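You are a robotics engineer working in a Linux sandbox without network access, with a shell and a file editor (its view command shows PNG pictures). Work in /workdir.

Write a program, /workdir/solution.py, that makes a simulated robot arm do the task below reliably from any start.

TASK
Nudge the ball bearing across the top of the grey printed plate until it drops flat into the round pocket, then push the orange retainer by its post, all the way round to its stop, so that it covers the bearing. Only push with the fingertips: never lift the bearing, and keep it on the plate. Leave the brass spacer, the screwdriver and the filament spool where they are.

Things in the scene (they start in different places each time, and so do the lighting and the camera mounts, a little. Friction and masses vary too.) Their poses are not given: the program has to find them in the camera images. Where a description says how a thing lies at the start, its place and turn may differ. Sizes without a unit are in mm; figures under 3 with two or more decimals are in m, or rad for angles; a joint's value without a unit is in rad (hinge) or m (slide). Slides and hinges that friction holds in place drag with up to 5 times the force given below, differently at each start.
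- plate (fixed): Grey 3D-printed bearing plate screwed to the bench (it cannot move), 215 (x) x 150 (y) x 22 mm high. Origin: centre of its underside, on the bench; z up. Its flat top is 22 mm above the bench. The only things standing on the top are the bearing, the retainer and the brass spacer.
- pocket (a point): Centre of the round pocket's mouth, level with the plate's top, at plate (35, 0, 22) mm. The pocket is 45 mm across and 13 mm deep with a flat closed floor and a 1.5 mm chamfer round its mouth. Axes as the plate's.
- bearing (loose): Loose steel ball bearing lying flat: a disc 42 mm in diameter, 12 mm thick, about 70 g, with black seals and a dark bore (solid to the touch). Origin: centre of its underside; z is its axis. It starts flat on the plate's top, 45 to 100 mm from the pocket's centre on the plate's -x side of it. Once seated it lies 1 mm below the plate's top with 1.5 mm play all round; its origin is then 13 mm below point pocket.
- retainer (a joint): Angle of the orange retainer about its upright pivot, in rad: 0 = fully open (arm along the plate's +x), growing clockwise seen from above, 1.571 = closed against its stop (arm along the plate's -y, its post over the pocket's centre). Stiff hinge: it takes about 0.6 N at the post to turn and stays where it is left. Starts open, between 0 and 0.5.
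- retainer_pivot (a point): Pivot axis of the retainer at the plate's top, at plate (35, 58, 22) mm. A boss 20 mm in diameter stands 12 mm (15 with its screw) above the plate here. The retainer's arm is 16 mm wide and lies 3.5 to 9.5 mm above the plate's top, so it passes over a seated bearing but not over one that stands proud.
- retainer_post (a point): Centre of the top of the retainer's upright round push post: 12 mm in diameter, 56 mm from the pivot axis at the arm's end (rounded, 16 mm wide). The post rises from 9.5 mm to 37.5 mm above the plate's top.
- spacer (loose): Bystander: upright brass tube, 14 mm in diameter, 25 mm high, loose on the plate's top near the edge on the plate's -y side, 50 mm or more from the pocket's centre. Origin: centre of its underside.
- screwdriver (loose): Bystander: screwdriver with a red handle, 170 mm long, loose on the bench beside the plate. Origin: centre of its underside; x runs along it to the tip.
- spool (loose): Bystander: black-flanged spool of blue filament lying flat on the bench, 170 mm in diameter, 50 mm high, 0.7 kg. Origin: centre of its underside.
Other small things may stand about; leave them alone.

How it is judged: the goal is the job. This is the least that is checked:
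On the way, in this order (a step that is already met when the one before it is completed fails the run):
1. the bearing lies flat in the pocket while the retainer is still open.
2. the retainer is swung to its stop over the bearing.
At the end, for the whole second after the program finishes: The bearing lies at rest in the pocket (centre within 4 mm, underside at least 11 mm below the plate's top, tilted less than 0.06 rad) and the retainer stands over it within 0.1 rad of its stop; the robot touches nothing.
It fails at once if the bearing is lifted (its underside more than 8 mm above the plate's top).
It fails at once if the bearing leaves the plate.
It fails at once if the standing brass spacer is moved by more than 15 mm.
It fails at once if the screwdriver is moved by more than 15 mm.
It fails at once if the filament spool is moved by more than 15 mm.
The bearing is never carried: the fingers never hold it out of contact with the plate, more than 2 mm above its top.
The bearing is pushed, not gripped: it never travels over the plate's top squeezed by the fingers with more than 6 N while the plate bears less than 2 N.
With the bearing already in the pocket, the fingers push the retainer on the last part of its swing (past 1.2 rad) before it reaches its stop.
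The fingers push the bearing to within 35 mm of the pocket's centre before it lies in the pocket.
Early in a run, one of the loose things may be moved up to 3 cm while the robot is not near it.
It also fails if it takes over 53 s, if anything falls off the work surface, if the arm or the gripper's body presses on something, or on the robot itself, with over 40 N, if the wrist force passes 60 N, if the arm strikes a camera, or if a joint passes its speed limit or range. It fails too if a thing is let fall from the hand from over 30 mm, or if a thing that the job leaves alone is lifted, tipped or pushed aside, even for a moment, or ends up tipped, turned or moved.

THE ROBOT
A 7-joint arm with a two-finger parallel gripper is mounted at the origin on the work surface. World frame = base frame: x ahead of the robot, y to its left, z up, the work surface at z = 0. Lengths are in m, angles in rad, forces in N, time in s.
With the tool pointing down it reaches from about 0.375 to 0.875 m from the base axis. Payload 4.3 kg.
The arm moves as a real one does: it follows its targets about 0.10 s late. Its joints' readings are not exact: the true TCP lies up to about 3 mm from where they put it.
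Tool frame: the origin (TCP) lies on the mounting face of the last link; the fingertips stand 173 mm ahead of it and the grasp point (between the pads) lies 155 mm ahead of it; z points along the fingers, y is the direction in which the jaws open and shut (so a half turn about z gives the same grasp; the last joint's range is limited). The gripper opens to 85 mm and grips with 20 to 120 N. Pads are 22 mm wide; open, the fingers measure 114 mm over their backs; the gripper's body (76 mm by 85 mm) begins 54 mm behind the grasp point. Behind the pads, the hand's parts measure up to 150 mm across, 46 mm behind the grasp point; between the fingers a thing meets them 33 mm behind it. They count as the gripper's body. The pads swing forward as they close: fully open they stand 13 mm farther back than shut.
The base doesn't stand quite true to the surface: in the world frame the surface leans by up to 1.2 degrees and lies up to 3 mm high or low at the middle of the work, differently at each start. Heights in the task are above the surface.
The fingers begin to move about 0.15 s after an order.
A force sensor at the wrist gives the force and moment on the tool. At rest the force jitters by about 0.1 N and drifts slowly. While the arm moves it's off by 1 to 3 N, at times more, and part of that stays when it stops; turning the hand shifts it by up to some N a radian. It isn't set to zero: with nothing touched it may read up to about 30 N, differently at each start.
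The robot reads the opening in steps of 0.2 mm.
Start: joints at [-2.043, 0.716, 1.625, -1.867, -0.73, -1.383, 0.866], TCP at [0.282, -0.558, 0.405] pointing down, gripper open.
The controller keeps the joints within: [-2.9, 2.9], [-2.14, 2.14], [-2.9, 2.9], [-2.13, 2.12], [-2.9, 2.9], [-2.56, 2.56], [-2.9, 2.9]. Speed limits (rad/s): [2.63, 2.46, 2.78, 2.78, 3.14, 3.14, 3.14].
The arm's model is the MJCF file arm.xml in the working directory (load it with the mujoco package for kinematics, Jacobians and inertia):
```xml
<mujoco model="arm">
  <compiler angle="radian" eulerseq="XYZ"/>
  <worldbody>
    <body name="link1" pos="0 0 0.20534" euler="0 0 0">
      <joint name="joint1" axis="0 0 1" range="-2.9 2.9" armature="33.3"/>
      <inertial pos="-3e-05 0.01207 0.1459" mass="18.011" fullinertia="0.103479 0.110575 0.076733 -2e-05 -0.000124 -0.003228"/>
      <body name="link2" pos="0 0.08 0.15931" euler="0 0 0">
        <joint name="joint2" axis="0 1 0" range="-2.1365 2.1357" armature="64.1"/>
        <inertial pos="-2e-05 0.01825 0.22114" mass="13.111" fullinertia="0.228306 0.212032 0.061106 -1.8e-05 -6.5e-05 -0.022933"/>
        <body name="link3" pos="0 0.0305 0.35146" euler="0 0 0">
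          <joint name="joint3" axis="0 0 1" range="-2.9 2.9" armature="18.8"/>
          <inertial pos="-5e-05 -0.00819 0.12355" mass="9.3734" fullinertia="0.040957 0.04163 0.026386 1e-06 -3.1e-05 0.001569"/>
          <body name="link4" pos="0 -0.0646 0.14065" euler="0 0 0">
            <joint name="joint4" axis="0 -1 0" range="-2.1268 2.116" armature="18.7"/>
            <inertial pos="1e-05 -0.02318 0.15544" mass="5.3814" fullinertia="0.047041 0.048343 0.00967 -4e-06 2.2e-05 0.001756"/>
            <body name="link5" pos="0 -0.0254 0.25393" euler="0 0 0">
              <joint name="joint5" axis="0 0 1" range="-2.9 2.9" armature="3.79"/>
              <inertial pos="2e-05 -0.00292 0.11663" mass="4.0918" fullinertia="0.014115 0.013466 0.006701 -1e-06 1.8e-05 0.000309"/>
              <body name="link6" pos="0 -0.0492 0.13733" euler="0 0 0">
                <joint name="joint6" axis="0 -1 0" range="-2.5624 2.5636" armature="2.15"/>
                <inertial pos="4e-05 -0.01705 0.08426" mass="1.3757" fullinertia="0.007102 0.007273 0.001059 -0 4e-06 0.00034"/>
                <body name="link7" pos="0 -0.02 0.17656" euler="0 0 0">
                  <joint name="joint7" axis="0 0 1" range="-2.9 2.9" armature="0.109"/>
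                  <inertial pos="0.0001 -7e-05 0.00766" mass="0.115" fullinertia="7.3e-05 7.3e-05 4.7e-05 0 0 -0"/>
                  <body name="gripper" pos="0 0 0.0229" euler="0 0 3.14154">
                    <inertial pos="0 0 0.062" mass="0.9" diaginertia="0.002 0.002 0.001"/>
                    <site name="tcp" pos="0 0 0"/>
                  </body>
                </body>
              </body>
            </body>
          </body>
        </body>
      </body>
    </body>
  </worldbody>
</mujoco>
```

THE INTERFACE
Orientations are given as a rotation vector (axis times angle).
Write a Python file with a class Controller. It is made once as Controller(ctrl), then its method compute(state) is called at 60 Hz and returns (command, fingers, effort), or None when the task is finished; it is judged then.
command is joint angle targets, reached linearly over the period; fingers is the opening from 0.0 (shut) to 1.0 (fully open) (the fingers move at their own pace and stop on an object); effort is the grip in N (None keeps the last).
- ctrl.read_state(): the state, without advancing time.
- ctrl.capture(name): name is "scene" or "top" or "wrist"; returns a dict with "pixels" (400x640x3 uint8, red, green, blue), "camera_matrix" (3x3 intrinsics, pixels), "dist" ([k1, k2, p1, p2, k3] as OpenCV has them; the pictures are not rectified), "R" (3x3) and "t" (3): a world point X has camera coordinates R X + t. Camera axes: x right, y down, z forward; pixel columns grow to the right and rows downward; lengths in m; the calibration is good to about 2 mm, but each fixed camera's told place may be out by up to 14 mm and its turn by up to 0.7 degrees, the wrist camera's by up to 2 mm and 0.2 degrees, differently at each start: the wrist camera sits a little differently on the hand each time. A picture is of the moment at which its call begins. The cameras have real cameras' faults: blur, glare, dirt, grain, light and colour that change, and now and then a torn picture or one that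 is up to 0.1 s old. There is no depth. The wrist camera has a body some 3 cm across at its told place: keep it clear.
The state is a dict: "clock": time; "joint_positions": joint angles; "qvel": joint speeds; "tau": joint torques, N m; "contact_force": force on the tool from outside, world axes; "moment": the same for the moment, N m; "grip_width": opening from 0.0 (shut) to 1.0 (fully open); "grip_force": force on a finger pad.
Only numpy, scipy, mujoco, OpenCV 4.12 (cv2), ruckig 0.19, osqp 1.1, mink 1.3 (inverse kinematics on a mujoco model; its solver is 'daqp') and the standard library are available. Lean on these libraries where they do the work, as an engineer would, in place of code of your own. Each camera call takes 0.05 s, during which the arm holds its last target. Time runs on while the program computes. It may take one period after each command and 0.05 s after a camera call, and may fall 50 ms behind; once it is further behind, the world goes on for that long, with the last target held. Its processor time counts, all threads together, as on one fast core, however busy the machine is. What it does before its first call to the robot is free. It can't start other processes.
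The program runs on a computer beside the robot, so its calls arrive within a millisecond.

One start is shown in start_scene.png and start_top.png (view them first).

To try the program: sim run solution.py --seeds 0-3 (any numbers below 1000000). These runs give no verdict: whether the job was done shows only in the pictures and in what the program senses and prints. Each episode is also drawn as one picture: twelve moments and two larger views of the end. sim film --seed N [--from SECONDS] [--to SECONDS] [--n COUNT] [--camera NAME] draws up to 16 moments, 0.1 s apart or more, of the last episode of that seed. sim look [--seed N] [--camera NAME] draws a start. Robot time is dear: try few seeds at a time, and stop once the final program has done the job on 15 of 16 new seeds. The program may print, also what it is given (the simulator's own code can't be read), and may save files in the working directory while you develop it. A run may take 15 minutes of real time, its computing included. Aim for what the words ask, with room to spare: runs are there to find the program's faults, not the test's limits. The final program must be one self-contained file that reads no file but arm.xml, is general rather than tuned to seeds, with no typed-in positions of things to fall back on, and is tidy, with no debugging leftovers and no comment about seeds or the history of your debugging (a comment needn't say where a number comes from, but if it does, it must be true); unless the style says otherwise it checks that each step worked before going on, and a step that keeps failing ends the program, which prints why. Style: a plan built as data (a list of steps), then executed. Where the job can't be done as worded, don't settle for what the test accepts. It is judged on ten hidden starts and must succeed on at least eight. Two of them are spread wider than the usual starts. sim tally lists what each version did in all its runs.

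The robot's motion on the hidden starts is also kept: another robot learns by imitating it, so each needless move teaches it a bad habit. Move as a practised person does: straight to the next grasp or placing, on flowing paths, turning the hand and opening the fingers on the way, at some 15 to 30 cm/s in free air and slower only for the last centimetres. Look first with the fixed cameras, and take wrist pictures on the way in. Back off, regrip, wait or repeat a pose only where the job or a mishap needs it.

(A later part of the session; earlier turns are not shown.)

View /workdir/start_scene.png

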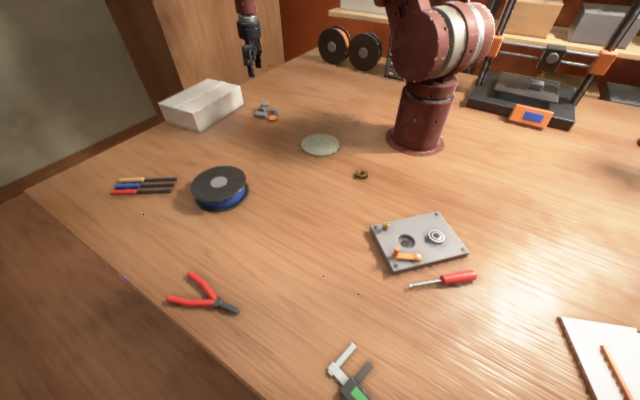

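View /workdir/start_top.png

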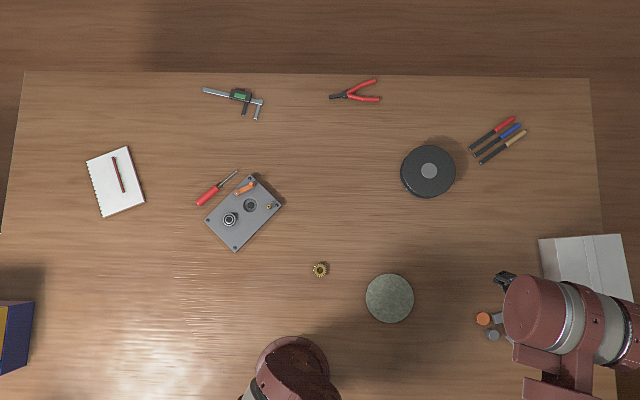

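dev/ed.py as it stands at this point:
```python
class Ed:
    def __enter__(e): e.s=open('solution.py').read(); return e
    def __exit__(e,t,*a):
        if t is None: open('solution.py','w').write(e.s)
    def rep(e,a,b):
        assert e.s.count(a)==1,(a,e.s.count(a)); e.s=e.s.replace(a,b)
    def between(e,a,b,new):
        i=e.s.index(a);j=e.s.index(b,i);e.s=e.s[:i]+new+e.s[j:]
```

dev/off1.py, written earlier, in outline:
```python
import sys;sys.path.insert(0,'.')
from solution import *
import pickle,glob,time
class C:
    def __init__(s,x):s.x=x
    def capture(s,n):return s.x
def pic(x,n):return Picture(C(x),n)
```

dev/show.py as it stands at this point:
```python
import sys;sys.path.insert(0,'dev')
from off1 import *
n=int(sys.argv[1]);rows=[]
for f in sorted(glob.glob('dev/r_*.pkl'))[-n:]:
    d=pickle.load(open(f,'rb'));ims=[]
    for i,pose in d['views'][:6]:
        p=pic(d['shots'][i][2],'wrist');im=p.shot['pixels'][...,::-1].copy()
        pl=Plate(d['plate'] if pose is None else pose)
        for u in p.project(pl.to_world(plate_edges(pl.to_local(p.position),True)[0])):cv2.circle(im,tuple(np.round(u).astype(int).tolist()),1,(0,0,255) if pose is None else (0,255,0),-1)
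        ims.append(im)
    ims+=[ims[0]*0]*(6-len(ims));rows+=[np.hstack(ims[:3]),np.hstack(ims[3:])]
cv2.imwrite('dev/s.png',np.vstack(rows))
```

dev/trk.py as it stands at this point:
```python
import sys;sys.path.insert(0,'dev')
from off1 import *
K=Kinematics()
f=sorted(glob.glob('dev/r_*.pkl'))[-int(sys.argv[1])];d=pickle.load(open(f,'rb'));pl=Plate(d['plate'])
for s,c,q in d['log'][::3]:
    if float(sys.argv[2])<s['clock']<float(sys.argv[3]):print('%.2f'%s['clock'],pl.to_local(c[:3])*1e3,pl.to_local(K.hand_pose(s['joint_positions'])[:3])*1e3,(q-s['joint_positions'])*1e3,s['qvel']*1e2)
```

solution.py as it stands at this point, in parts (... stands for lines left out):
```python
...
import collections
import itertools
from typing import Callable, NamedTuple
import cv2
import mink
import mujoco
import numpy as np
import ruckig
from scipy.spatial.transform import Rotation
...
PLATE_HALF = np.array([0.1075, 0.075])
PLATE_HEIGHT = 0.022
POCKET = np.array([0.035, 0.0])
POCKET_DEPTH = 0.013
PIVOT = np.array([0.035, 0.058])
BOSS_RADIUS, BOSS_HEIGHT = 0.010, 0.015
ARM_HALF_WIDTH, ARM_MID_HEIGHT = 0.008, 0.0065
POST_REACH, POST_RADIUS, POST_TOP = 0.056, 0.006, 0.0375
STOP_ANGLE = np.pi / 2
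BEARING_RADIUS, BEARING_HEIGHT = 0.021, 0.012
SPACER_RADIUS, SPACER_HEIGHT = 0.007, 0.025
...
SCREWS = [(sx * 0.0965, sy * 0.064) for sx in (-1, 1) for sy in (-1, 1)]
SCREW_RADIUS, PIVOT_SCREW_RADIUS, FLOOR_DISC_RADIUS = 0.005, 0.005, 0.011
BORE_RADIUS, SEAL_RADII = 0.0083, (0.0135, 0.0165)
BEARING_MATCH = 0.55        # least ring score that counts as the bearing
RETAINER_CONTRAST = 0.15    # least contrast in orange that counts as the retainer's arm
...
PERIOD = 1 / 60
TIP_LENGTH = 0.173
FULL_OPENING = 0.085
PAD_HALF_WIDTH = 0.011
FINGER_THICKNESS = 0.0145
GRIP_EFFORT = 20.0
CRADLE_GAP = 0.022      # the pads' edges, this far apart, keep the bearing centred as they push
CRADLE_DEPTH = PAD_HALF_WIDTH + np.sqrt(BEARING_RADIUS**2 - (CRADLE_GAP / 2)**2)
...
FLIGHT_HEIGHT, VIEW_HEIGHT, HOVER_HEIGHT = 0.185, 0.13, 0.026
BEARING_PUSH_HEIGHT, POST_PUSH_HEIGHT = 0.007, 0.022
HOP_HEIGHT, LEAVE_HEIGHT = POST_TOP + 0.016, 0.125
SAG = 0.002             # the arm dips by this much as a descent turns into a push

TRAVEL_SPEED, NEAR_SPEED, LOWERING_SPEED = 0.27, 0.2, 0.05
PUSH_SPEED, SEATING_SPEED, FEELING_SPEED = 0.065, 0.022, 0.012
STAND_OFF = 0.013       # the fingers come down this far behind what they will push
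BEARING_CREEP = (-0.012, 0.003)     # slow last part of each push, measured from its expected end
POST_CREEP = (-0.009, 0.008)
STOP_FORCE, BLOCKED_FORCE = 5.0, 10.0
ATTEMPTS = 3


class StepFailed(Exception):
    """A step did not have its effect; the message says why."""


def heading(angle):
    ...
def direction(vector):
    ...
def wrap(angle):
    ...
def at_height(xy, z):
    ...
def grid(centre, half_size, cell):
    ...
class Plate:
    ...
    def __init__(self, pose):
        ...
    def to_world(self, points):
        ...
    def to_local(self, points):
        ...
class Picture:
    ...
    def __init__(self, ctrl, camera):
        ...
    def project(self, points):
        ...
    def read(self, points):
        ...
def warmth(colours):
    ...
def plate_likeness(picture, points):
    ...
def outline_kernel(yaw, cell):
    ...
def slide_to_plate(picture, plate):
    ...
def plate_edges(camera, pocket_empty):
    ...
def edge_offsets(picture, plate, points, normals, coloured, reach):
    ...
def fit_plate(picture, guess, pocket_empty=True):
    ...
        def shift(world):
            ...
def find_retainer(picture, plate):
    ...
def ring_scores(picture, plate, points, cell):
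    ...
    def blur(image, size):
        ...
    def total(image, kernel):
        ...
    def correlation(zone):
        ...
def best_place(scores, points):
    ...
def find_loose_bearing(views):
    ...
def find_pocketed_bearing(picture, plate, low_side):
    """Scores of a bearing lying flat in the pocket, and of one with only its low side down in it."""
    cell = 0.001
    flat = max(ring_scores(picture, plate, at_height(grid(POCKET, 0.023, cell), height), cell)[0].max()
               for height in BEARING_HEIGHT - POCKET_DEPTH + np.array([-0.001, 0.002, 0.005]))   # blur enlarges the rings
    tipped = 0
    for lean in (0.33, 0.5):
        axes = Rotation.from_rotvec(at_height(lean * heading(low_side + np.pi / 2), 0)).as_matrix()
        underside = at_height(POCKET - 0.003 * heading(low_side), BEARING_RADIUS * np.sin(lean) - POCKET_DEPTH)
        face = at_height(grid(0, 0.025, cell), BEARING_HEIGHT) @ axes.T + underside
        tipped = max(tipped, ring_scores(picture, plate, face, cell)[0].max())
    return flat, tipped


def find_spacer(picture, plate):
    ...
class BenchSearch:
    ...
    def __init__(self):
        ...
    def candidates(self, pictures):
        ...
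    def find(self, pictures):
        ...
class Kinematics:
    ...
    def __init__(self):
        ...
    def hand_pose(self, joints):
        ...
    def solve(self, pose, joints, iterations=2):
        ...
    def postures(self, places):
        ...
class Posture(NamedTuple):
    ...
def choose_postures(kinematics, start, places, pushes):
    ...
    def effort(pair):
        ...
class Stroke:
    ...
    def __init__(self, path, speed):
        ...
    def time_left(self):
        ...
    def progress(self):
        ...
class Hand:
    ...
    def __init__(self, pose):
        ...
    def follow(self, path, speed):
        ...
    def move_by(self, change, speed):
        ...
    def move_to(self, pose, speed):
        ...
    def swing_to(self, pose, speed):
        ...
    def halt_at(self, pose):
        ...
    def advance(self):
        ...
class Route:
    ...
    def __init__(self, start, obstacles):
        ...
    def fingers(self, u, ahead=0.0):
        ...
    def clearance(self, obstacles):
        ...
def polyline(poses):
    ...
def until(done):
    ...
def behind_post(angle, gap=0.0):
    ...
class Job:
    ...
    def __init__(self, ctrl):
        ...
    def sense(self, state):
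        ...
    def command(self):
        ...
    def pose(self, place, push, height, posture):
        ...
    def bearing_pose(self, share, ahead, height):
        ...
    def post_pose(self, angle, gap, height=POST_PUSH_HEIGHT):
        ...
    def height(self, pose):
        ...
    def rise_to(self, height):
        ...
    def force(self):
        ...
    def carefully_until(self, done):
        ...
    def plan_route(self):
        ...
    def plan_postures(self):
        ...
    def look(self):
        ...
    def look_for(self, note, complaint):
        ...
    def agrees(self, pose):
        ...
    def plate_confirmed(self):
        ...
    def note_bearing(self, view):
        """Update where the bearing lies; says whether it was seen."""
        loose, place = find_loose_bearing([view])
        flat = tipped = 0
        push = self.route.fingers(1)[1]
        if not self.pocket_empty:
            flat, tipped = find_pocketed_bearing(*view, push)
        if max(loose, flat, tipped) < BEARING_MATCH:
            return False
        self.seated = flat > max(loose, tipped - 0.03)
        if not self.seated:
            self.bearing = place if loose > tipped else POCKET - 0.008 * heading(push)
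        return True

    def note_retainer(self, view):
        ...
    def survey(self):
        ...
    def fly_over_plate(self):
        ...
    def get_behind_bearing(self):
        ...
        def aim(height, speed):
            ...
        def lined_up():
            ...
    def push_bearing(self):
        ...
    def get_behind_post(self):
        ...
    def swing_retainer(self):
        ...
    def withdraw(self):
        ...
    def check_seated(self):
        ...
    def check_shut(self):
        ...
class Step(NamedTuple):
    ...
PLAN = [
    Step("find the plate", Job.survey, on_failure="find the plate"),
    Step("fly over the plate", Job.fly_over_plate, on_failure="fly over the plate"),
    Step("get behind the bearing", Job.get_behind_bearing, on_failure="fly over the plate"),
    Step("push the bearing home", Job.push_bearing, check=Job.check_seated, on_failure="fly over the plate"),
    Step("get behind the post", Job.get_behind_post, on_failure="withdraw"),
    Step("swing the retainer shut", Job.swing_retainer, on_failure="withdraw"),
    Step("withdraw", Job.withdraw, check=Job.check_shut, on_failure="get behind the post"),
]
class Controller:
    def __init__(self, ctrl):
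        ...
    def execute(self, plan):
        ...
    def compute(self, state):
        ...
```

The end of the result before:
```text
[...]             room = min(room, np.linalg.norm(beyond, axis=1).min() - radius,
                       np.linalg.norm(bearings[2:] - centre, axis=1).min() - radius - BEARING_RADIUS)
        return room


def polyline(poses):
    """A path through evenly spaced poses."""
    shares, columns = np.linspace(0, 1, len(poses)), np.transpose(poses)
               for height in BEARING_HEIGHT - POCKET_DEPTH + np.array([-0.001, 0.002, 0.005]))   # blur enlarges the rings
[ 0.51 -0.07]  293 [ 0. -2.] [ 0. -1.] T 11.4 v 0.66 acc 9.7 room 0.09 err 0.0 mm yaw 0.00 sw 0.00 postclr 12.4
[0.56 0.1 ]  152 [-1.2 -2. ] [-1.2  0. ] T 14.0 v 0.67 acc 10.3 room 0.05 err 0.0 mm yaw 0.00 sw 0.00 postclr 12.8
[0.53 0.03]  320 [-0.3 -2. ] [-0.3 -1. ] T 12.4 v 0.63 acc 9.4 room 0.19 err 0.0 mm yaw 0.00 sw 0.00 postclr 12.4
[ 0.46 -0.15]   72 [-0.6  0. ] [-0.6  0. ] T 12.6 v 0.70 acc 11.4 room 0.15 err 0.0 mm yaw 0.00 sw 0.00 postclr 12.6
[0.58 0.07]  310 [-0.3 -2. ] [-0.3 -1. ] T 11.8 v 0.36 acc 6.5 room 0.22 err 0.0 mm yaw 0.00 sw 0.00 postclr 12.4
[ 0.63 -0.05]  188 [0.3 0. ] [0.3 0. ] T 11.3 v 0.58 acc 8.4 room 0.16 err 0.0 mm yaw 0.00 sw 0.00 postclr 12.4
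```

```bash
cd /workdir; python3 - <<'E'
import sys;sys.path.insert(0,'dev')
from ed import Ed
with Ed() as e:
  e.between("    flat = max(ring_scores","    tipped = 0\n    for lean",'''    heights = BEARING_HEIGHT - POCKET_DEPTH + np.array([-0.001, 0.002, 0.005])  # blur makes the rings seem nearer
    flat = max(ring_scores(picture, plate, at_height(grid(POCKET, 0.023, cell), z), cell)[0].max() for z in heights)
''')
E
cat > dev/ends.py <<'E'
import sys,cv2,numpy as np
ims=[cv2.imread(f)[675:,:600] for f in sys.argv[1:]]
for im,f in zip(ims,sys.argv[1:]):cv2.putText(im,f.split('_')[-1][:-4],(480,30),0,1,(0,255,255),2)
while len(ims)%4:ims.append(ims[0]*0)
cv2.imwrite('dev/ends.png',np.vstack([np.hstack([i[:330,60:540] if 0 else cv2.resize(i,None,fx=.8,fy=.8,interpolation=cv2.INTER_AREA) for i in ims[k:k+4]]) for k in range(0,len(ims),4)]))
E
sim run solution.py --seeds 100-107 | tee dev/a.txt | cut -c1-160; python3 dev/ends.py $(grep -o 'pics/film[^ ]*' dev/a.txt)
```

View /workdir/dev/ends.png

```text
seed 100: ran (13.18 s, 0.08 s of it while the program computed)
  peaks (forces smoothed over 0.04 s; joint_speed as a share of its limit): {'wrist_N': 17.17, 'joint_speed': 0.48}
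  printed:
    Done: the bearing is in the pocket and the retainer is shut.
seed 101: ran (11.88 s, 0.07 s of it while the program computed)
  peaks (forces smoothed over 0.04 s; joint_speed as a share of its limit): {'wrist_N': 60.41, 'joint_speed': 0.36}
  printed:
    Step 'push the bearing home' failed: the fingers met an unexpected resistance.
    Step 'push the bearing home' failed: the fingers met an unexpected resistance.
    Step 'push the bearing home' failed: the fingers met an unexpected resistance.
    Giving up after 3 attempts.
seed 102: ran (13.54 s, 0.07 s of it while the program computed)
  peaks (forces smoothed over 0.04 s; joint_speed as a share of its limit): {'wrist_N': 13.5, 'joint_speed': 0.7}
  printed:
    Done: the bearing is in the pocket and the retainer is shut.
seed 103: ran (12.68 s, 0.08 s of it while the program computed)
  peaks (forces smoothed over 0.04 s; joint_speed as a share of its limit): {'wrist_N': 15.86, 'joint_speed': 0.52}
  printed:
    Done: the bearing is in the pocket and the retainer is shut.
seed 104: ran (13.29 s, 0.07 s of it while the program computed)
  peaks (forces smoothed over 0.04 s; joint_speed as a share of its limit): {'wrist_N': 12.09, 'joint_speed': 0.73}
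  printed:
    Done: the bearing is in the pocket and the retainer is shut.
seed 105: ran (13.11 s, 0.06 s of it while the program computed)
  peaks (forces smoothed over 0.04 s; joint_speed as a share of its limit): {'wrist_N': 14.32, 'joint_speed': 0.59}
  printed:
    Done: the bearing is in the pocket and the retainer is shut.
seed 106: ran (12.4 s, 0.07 s of it while the program computed)
  peaks (forces smoothed over 0.04 s; joint_speed as a share of its limit): {'wrist_N': 50.64, 'joint_speed': 0.52}
  printed:
    Step 'push the bearing home' failed: the fingers met an unexpected resistance.
    Step 'push the bearing home' failed: the fingers met an unexpected resistance.
    Step 'push the bearing home' failed: the fingers met an unexpected resistance.
    Giving up after 3 attempts.
seed 107: ran (13.34 s, 0.07 s of it while the program computed)
  peaks (forces smoothed over 0.04 s; joint_speed as a share of its limit): {'wrist_N': 19.94, 'joint_speed': 0.72}
  printed:
    Done: the bearing is in the pocket and the retainer is shut.
seed 100 drawn, picture: /workdir/pics/film_42_100.png
seed 101 drawn, picture: /workdir/pics/film_42_101.png
seed 102 drawn, picture: /workdir/pics/film_42_102.png
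seed 103 drawn, picture: /workdir/pics/film_42_103.png
seed 104 drawn, picture: /workdir/pics/film_42_104.png
seed 105 drawn, picture: /workdir/pics/film_42_105.png
seed 106 drawn, picture: /workdir/pics/film_42_106.png
seed 107 drawn, picture: /workdir/pics/film_42_107.png
8 run
```

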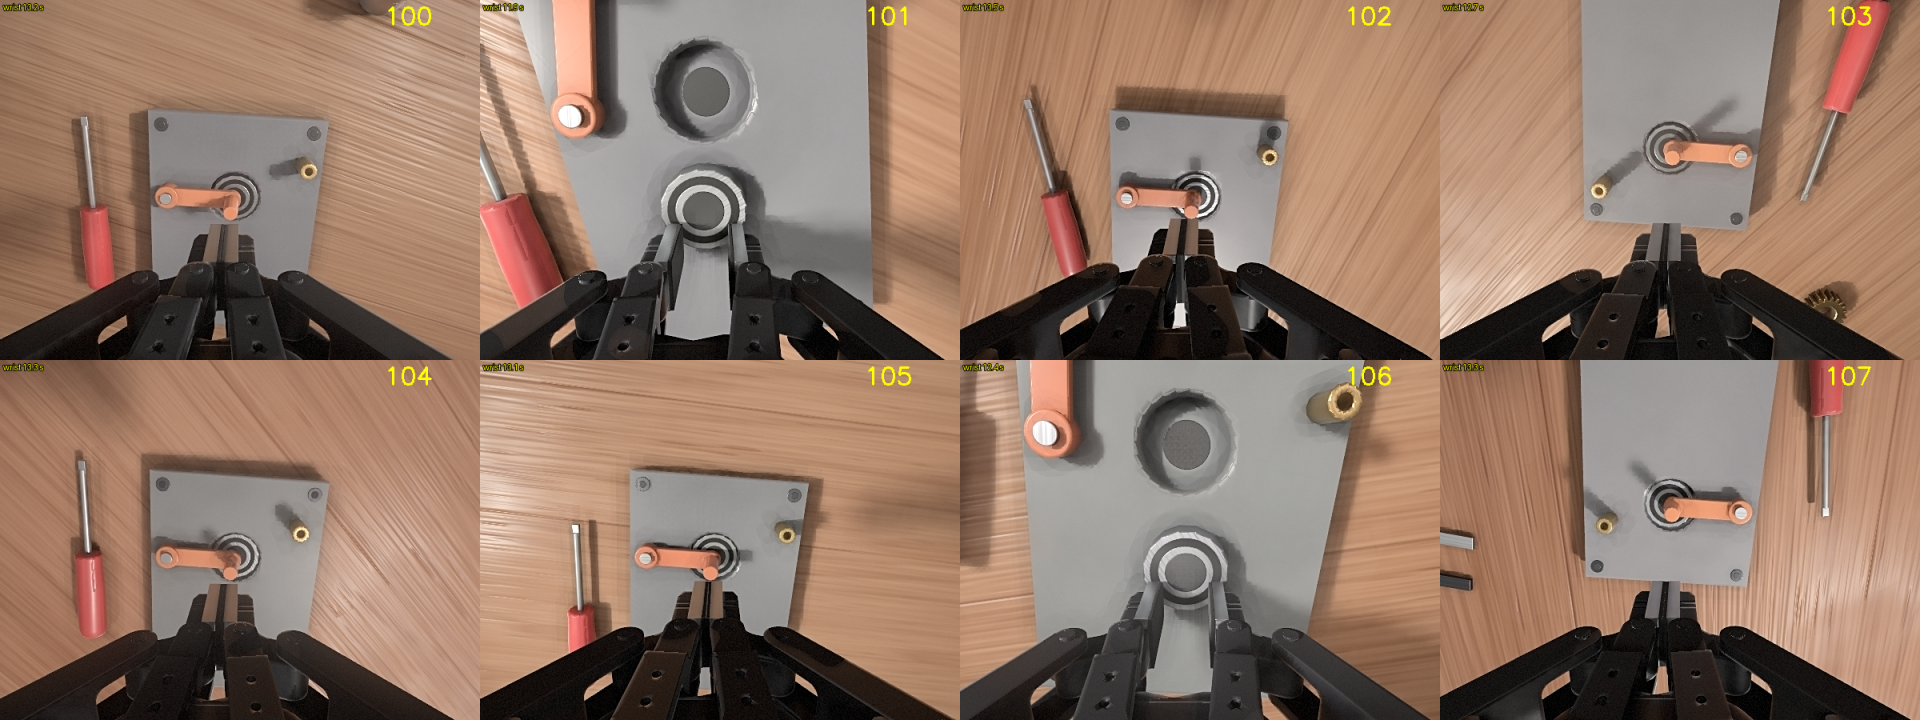

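```bash
cd /workdir; cat solution.py dev/tail.py | sed 's/^ATTEMPTS = 3/ATTEMPTS = 1/' > dev/rec.py; sim run dev/rec.py --seeds 101,106 | cut -c1-150;  cat > dev/trk.py <<'E'
import sys;sys.path.insert(0,'dev')
from off1 import *
K=Kinematics()
for f in sorted(glob.glob('dev/r_*.pkl'))[-2:]:
  d=pickle.load(open(f,'rb'));pl=Plate(d['plate']);print(f)
  for s,c,q in d['log'][-66::3]+d['log'][-1:]:
    print('%.2f'%s['clock'],pl.to_local(c[:3])*1e3,pl.to_local(K.hand_pose(s['joint_positions'])[:3])*1e3,s['contact_force']-d['log'][-70][0]['contact_force'],'%.1f'%(s['grip_width']*85),(q-s['joint_positions'])*1e3)
E
python3 dev/trk.py; python3 dev/show.py 2
```

View /workdir/dev/s.png

```text
seed 101: ran (6.78 s, 0.07 s of it while the program computed)
  peaks (forces smoothed over 0.04 s; joint_speed as a share of its limit): {'wrist_N': 7.99, 'joint_speed': 0.36}
  printed:
    0.00 (None, None, False, False, '[None, None]')
    0.02 ((-43.6, 12.4), 0.25, False, False, '[(0.0, 0), (0.0, 1)]')
      look 3.43 [583.74  70.31  20.71] [32.58 -0.02  0.22] tip [-15.02   4.72 176.47]
    3.43 ((-42.9, 12.3), 0.25, False, False, '[(0.0, 0), (0.0, 1)]')
      look 3.88 [584.16  70.37  20.41] [32.61 -0.01  0.11] tip [-25.49   6.01 121.66]
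    3.88 ((-43.2, 12.0), 0.25, False, False, '[(0.0, 0), (0.0, 1)]')
      look 4.33 [585.13  70.24  19.76] [32.44 -0.17  0.02] tip [-67.66  14.72  54.11]
    4.33 ((-43.5, 12.0), 0.25, False, False, '[(0.0, 0), (0.0, 1)]')
    Step 'push the bearing home' failed: the fingers met an unexpected resistance.
    Giving up after 1 attempts.
seed 106: ran (6.0 s, 0.07 s of it while the program computed)
  peaks (forces smoothed over 0.04 s; joint_speed as a share of its limit): {'wrist_N': 25.22, 'joint_speed': 0.52}
  printed:
    0.00 (None, None, False, False, '[None, None]')
    0.02 ((-50.2, -6.2), 0.03, False, False, '[(-0.3, -2), (-0.3, -1)]')
      look 2.72 [ 495.09 -253.53   22.39] [346.47   0.     0.11] tip [-24.2  -15.66 174.03]
    2.72 ((-49.2, -6.1), 0.01, False, False, '[(-0.3, -2), (-0.3, -1)]')
      look 3.17 [ 495.91 -253.92   21.29] [346.53  -0.13   0.02] tip [-34.36 -13.73 120.21]
    3.17 ((-49.7, -6.5), 0.01, False, False, '[(-0.3, -2), (-0.3, -1)]')
      look 3.60 [ 496.35 -254.58   20.38] [346.53  -0.14   0.11] tip [-74.6  -10.41  54.73]
    3.60 ((-50.3, -6.7), 0.01, False, False, '[(-0.3, -2), (-0.3, -1)]')
    Step 'push the bearing home' failed: the fingers met an unexpected resistance.
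    Giving up after 1 attempts.
seed 101 drawn, picture: /workdir/pics/film_44_101.png
seed 106 drawn, picture: /workdir/pics/film_44_106.png
2 run
dev/r_1799218643688.pkl
3.57 [-82.23 -10.51  42.67] [-70.42 -10.84  60.57] [-0.96 -0.59 -0.44] 21.9 [ -2.52  23.04  -1.07 -30.78  30.2   46.1  -29.86]
3.67 [-85.82 -10.18  36.72] [-82.02  -9.67  44.16] [-1.52 -0.08 -1.88] 21.9 [ -1.54  10.72  -1.09 -11.22  15.74  21.18 -16.47]
3.72 [-88.57 -10.06  31.96] [-86.42  -9.16  38.71] [-1.28 -0.09 -1.73] 21.9 [ -1.87   9.88  -1.08  -9.76  17.19  22.61 -21.15]
3.77 [-90.45 -10.09  28.16] [-88.79  -9.01  35.11] [-1.56  0.59 -0.48] 21.9 [ -2.3   10.32  -1.08  -9.64  19.38  24.4  -21.2 ]
3.82 [-91.49 -10.06  25.02] [-89.01  -9.33  32.13] [-1.48  0.13 -0.09] 21.9 [ -2.18  11.2   -1.08  -8.77  18.74  21.07 -18.24]
3.87 [-91.95 -10.02  22.14] [-88.63  -9.74  29.24] [-0.33 -0.56 -0.62] 21.9 [ -1.7   12.31  -0.98  -6.6   15.83  15.24 -14.93]
3.92 [-92.06 -10.01  19.48] [-89.04  -9.94  26.39] [-0.51 -0.28 -0.42] 21.9 [ -1.21  13.14  -0.66  -3.79  12.83  11.02 -12.68]
3.97 [-92.07 -10.01  16.98] [-90.19  -9.94  23.58] [-1.11  0.02 -0.41] 21.9 [ -0.85  13.38  -0.3   -1.4   11.24   9.57 -11.25]
4.02 [-92.07 -10.01  14.48] [-91.25  -9.96  20.81] [-1.1  -0.32 -0.17] 21.9 [ -0.67  13.2   -0.02  -0.06  11.18   9.63 -10.63]
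4.07 [-92.07 -10.01  12.1 ] [-91.71 -10.05  18.1 ] [-1.12 -0.38 -0.64] 21.9 [ -0.61  12.53   0.1    0.36  11.43   9.47 -10.21]
4.12 [-91.9   -9.99  10.25] [-91.98 -10.1   15.34] [-1.39 -0.1  -0.35] 21.9 [-0.5  10.83  0.11  1.   10.28  7.84 -8.71]
4.17 [-91.15  -9.94   9.29] [-92.25 -10.06  12.65] [-0.94 -0.18 -0.68] 21.9 [-0.02  7.96  0.1   2.96  6.68  4.1  -5.06]
4.22 [-89.41  -9.8    9.01] [-92.74  -9.91  10.26] [-1.03 -0.66 -0.93] 21.9 [ 0.92  5.15  0.1   7.23  1.7  -1.06  0.1 ]
4.27 [-86.76  -9.59   9.  ] [-93.63  -9.64   8.43] [-1.   -0.06 -0.53] 21.9 [ 2.13  3.71  0.09 13.71 -2.41 -5.85  4.88]
4.32 [-83.63  -9.34   9.  ] [-94.04  -9.68   7.32] [-2.09 -0.02 -0.26] 21.9 [  3.51   3.89   0.1   20.71  -4.68 -10.49   9.58]
4.37 [-80.39  -9.09   9.  ] [-92.11 -10.12   7.03] [-1.63 -0.22  0.32] 21.9 [  4.91   4.97   0.1   25.02  -6.72 -15.16  12.7 ]
4.42 [-77.15  -8.83   8.79] [-88.29 -10.43   7.43] [-1.71  0.04 -0.3 ] 21.9 [  6.25   6.7    0.1   25.56  -8.28 -16.64  11.44]
4.47 [-73.92  -8.58   8.41] [-83.64 -10.48   8.22] [-0.83 -0.08 -0.57] 21.9 [  7.31   8.52   0.11  23.3   -8.49 -14.41  10.89]
4.52 [-70.68  -8.32   8.03] [-78.56 -10.59   8.97] [-0.74 -0.11 -0.9 ] 21.9 [  7.64   9.71   0.11  20.02  -7.04 -11.9   10.15]
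4.57 [-67.45  -8.07   7.66] [-73.57 -10.67   9.33] [-1.52  0.74  0.86] 21.9 [  7.24  10.16   0.11  17.3   -5.22 -10.94   9.77]
4.62 [-64.21  -7.81   7.28] [-69.34 -10.43   9.14] [-1.38 -0.34  2.12] 21.9 [  6.39   9.99   0.11  15.93  -4.08 -10.94   9.41]
4.67 [-60.97  -7.56   7.  ] [-66.13  -9.79   8.55] [-3.17 -0.68  8.11] 21.9 [  5.37   9.27   0.13  15.88  -3.89 -11.02   9.31]
4.70 [-65.03  -9.58  10.95] [-64.42  -9.23   8.03] [-3.9  -0.65  9.52] 21.9 [ 4.34  7.33  0.13 13.59 -3.67 -9.51  8.11]
dev/r_1799218648368.pkl
4.40 [-78.61  17.12  36.16] [-74.89  16.47  43.69] [ 0.18 -0.35 -0.52] 21.9 [ -1.19   8.82  -0.41 -14.17   0.26  24.21  -1.33]
4.45 [-81.43  17.63  31.55] [-79.35  17.69  38.27] [-0.3  -0.11 -1.16] 21.9 [ -1.27   8.    -0.41 -12.77   0.27  25.96  -1.87]
4.50 [-83.28  17.99  28.04] [-81.81  18.28  34.69] [-0.82  0.06  0.09] 21.9 [ -1.25   8.    -0.42 -12.7    0.27  27.7   -1.66]
4.55 [-84.31  18.21  25.02] [-82.04  17.98  31.83] [-0.1  -0.12  0.62] 21.9 [ -0.91   8.81  -0.41 -11.7    0.28  24.08  -1.07]
4.60 [-84.78  18.3   22.15] [-81.64  17.48  29.15] [ 0.84 -0.25  0.28] 21.9 [-0.47 10.25 -0.41 -9.28  0.27 18.   -0.62]
4.65 [-84.9   18.33  19.48] [-82.02  17.41  26.46] [ 0.99 -0.37  0.59] 21.9 [-0.09 11.5  -0.41 -6.11  0.27 13.65 -0.31]
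4.70 [-84.9   18.33  16.98] [-83.11  17.75  23.69] [ 0.37 -0.32  0.52] 21.9 [ 0.11 12.09 -0.42 -3.41  0.27 12.14 -0.13]
4.75 [-84.9   18.33  14.48] [-84.08  18.14  20.9 ] [ 0.41 -0.32  0.55] 21.9 [ 0.14 12.12 -0.42 -1.9   0.28 12.17 -0.05]
4.80 [-84.9   18.33  12.1 ] [-84.43  18.28  18.14] [0.13 0.26 0.07] 21.9 [ 0.15 11.51 -0.42 -1.49  0.27 11.97 -0.01]
4.85 [-84.73  18.3   10.25] [-84.28  18.21  15.42] [0.11 0.13 0.73] 21.9 [ 0.24  9.9  -0.42 -1.2   0.27 10.04  0.08]
4.90 [-83.99  18.19   9.29] [-84.04  18.11  12.81] [1.19 0.18 0.51] 21.9 [ 0.6   7.31 -0.42  0.62  0.27  5.49  0.44]
4.95 [-82.27  17.93   9.01] [-84.11  18.16  10.47] [0.74 0.26 0.36] 21.9 [ 1.42  4.94 -0.35  5.2  -0.04 -0.79  1.26]
5.00 [-79.64  17.53   9.  ] [-84.86  18.38   8.65] [0.25 0.27 0.24] 21.9 [ 2.67  3.99 -0.12 12.29 -0.41 -6.52  2.5 ]
5.05 [-76.53  17.05   9.  ] [-85.68  18.57   7.36] [ 0.05 -0.42  0.24] 21.9 [  4.12   4.52   0.13  20.56  -0.49 -11.73   3.96]
5.10 [-73.33  16.56   9.  ] [-84.87  18.13   6.8 ] [-0.15 -0.57  0.18] 21.9 [  5.6    5.76   0.29  26.81  -0.49 -16.79   5.44]
5.15 [-70.12  16.07   8.79] [-82.43  17.11   7.04] [-0.05 -0.42  0.08] 21.9 [  7.     7.43   0.36  28.78  -0.49 -17.78   5.43]
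5.20 [-66.91  15.58   8.41] [-78.62  15.9    7.82] [-0.15 -0.57  0.15] 21.9 [  7.79   9.06   0.37  26.94  -0.49 -15.07   4.83]
5.25 [-63.7   15.09   8.04] [-73.52  14.6    8.67] [ 0.58 -0.27  0.51] 21.9 [  7.78  10.06   0.36  23.25  -0.49 -12.52   4.58]
5.30 [-60.49  14.6    7.66] [-67.96  13.46   9.16] [0.75 0.15 0.76] 21.9 [  7.15  10.38   0.35  19.69  -0.49 -11.78   4.23]
5.35 [-57.28  14.11   7.28] [-63.09  12.8    9.1 ] [ 1.04 -0.35  0.75] 21.9 [  6.2   10.16   0.35  17.52  -0.49 -11.96   3.99]
5.40 [-54.07  13.62   7.01] [-59.43  12.68   8.57] [ 0.86 -0.27  1.54] 21.9 [  5.18   9.46   0.35  17.01  -0.49 -12.18   3.76]
5.45 [-50.86  13.13   7.  ] [-56.76  12.88   7.77] [-0.6  -1.2   6.67] 21.9 [  4.29   8.26   0.36  17.74  -0.49 -12.41   3.57]
5.48 [-55.79  13.02  10.2 ] [-55.24  13.04   7.25] [-1.64 -1.51 10.06] 21.9 [  3.38   6.43   0.38  15.51  -0.48 -10.51   3.  ]
```

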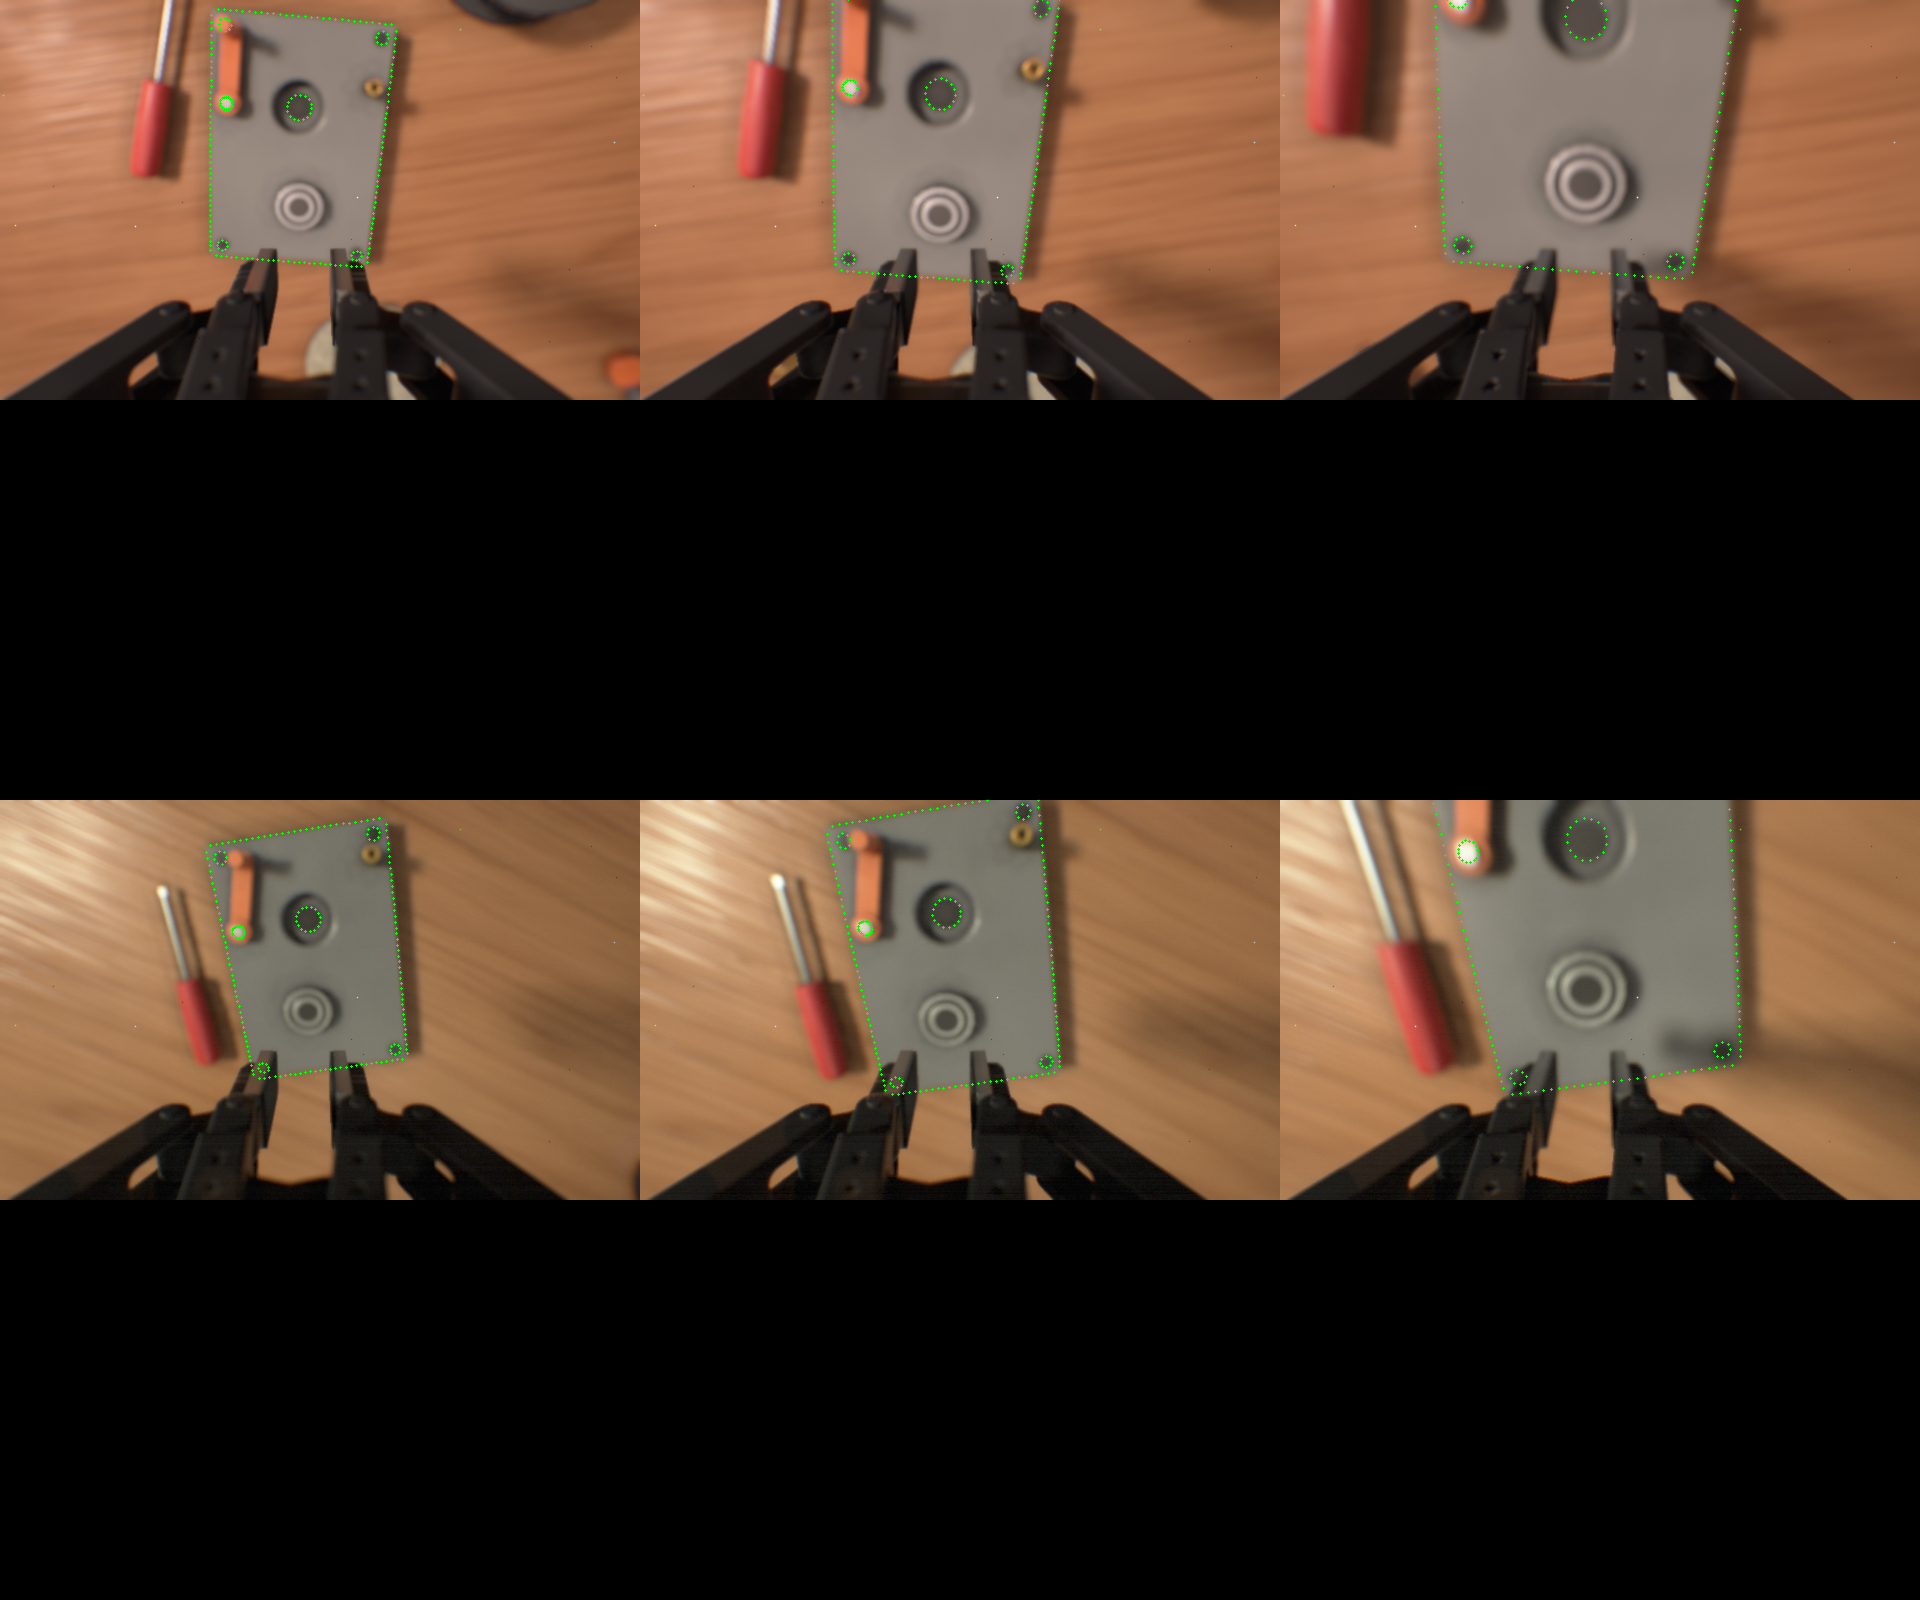

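```bash
cd /workdir; cat > dev/ident.py <<'E'
import pickle,glob,numpy as np,sys
from scipy.optimize import least_squares
np.set_printoptions(precision=3,suppress=True,linewidth=200)
DT=1/360
def simulate(P,R):
    # P (...,7 params), R (T,...) commands on DT grid
    d,tau,a,b,c,f,ff=np.moveaxis(P,-1,0)
    sh=np.broadcast(d,R[0]).shape;q=np.broadcast_to(R[0],sh).copy();v=np.zeros(sh);I=np.zeros(sh);r1=q.copy();r=q.copy();out=[]
    for u in R:
        r1+=(u-r1)*DT/d; rv=(r1-r)/tau; r+=rv*DT
        e=r-q;I+=e*DT;acc=a*e+b*(ff*rv-v)+c*I
        v2=v+acc*DT; v=np.sign(v2)*np.maximum(abs(v2)-f*DT,0); q=q+v*DT; out.append(q)
    return np.array(out)
def load(f,T=7):
    L=pickle.load(open(f,'rb'))['log'];t=np.array([s['clock'] for s,_,_ in L]);Q=np.array([q for _,_,q in L]);M=np.array([s['joint_positions'] for s,_,_ in L])
    tt=np.c_[t[1:]-1/60,t[1:]-1e-6].ravel();QQ=np.stack([np.r_[Q[:1],Q[:-2]],Q[:-1]],1).reshape(-1,7);tt=np.maximum.accumulate(tt)
    g=np.arange(0,T,DT);return g,np.stack([np.interp(g,tt,QQ[:,j]) for j in range(7)],1),t,M
if __name__=='__main__':
  fs=sorted(glob.glob('dev/r_*.pkl'));res=[]
  for f in fs[2:6]+fs[11:15]:
    g,R,t,M=load(f);k=np.where((t>1)&(t<6.9))[0];idx=(t[k]/DT).round().astype(int)
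    X=np.log(np.tile([.04,.05,300,25,1000,1,.9],(7,1)));lam=np.ones(7)*1e-2
    for it in range(35):
        XX=X[None]+np.r_[np.zeros((1,7)),np.eye(7)*1e-2][:,None]
        E=(simulate(np.exp(XX),R[:,None])[idx]-M[k][:,None])*1e3;J=(E[:,1:]-E[:,:1])/1e-2
        C=np.array([[np.clip(np.linalg.solve(J[:,:,j].T@J[:,:,j]+l*np.eye(7),-J[:,:,j].T@E[:,0,j]),-.4,.4) for j in range(7)] for l in (1e9,1e4,1e3,1e2,10,1)])
        X2=X+C;X2[...,:2]=np.maximum(X2[...,:2],np.log(.004));X2[...,3]=np.minimum(X2[...,3],np.log(300))
        cost=np.nan_to_num(((simulate(np.exp(X2),R[:,None])[idx]-M[k][:,None])**2).mean(0),nan=9);X=X2[cost.argmin(0),np.arange(7)]
    print(f);print(np.c_[np.exp(X),np.sqrt(cost.min(0))*1e3][[0,1,3,5]]);res.append(np.exp(X))
  np.save('dev/servo.npy',res)
E
time python3 dev/ident.py
```

```text
dev/r_1799217834668.pkl
[[   0.053    0.052  248.302   15.482  583.431    0.462    0.872    0.757]
 [   0.045    0.045  148.358   10.742   65.456    0.346    0.645    0.999]
 [   0.045    0.068  246.95    15.397 1420.736    0.83     0.925    2.734]
 [   0.037    0.062  591.743   17.175 1455.318    1.657    0.949    0.563]]
dev/r_1799217835761.pkl
[[   0.053    0.053  193.      17.627  412.121    0.415    0.926    1.021]
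 [   0.015    0.015  144.258   10.561   16.229    0.248    0.034    2.974]
 [   0.063    0.056  338.426   20.053 2321.509    1.475    0.828    2.53 ]
 [   0.049    0.049  539.013   12.767  308.333    0.919    0.917    0.174]]
dev/r_1799217837164.pkl
[[  0.052   0.053 219.64   17.142 728.356   0.568   0.829   0.814]
 [  0.052   0.052 153.98    9.724 122.63    0.295   0.826   3.381]
 [  0.105   0.105 198.013   7.86   13.066   0.366   3.532   1.89 ]
 [  0.018   0.07  520.132  15.379 350.661   2.102   0.786   0.369]]
dev/r_1799217837341.pkl
[[   0.043    0.058  229.621   17.026 1102.556    0.708    0.72     0.584]
 [   0.004    0.004  116.713   10.06    17.883    0.22     0.004    2.54 ]
 [   0.022    0.22    84.785    7.128   10.962    0.033    2.286    0.82 ]
 [   0.05     0.05   563.28    14.596 1146.322    1.246    0.901    0.141]]
dev/r_1799218200604.pkl
[[   0.081    0.081  188.336   12.581    3.033    0.341    1.936    0.728]
 [   0.044    0.052  278.147   20.468 1518.694    1.436    0.432    1.501]
 [   1.193    0.081  170.024   11.103    9.517    0.143   18.507    1.632]
 [   0.05     0.05   601.773   15.619 1746.833    1.844    0.813    0.189]]
dev/r_1799218203998.pkl
[[   0.044    0.061  324.001   28.607 1714.184    0.826    0.764    0.586]
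 [   0.058    0.058  176.777   12.027  400.652    0.303    0.725    2.434]
 [   0.128    0.128  204.768    5.925    6.87     0.438    6.25     1.509]
 [   0.065    0.065  230.612   40.637 1036.558    0.526    0.953    1.766]]
dev/r_1799218204458.pkl
[[   0.052    0.052  410.804   27.322 3221.246    0.121    0.443    0.269]
 [   0.024    0.024  128.619    9.012    8.686    0.314    0.22     3.59 ]
 [   0.138    0.139  219.355    7.802   12.193    0.555    5.917    1.367]
 [   0.013    0.06   605.225   15.968  204.199    2.581    0.171    0.411]]
dev/r_1799218207725.pkl
[[   0.049    0.053  248.358   19.063 1358.481    0.786    0.672    0.582]
 [   0.012    0.012  124.413    8.202   10.257    0.479    0.04     3.558]
 [   0.1      0.1    152.595    6.128   12.251    0.245    3.039    1.996]
 [   0.028    0.057  553.022   18.412  500.772    2.575    0.809    0.555]]

real	1m29.379s
user	1m29.243s
sys	0m0.404s
```

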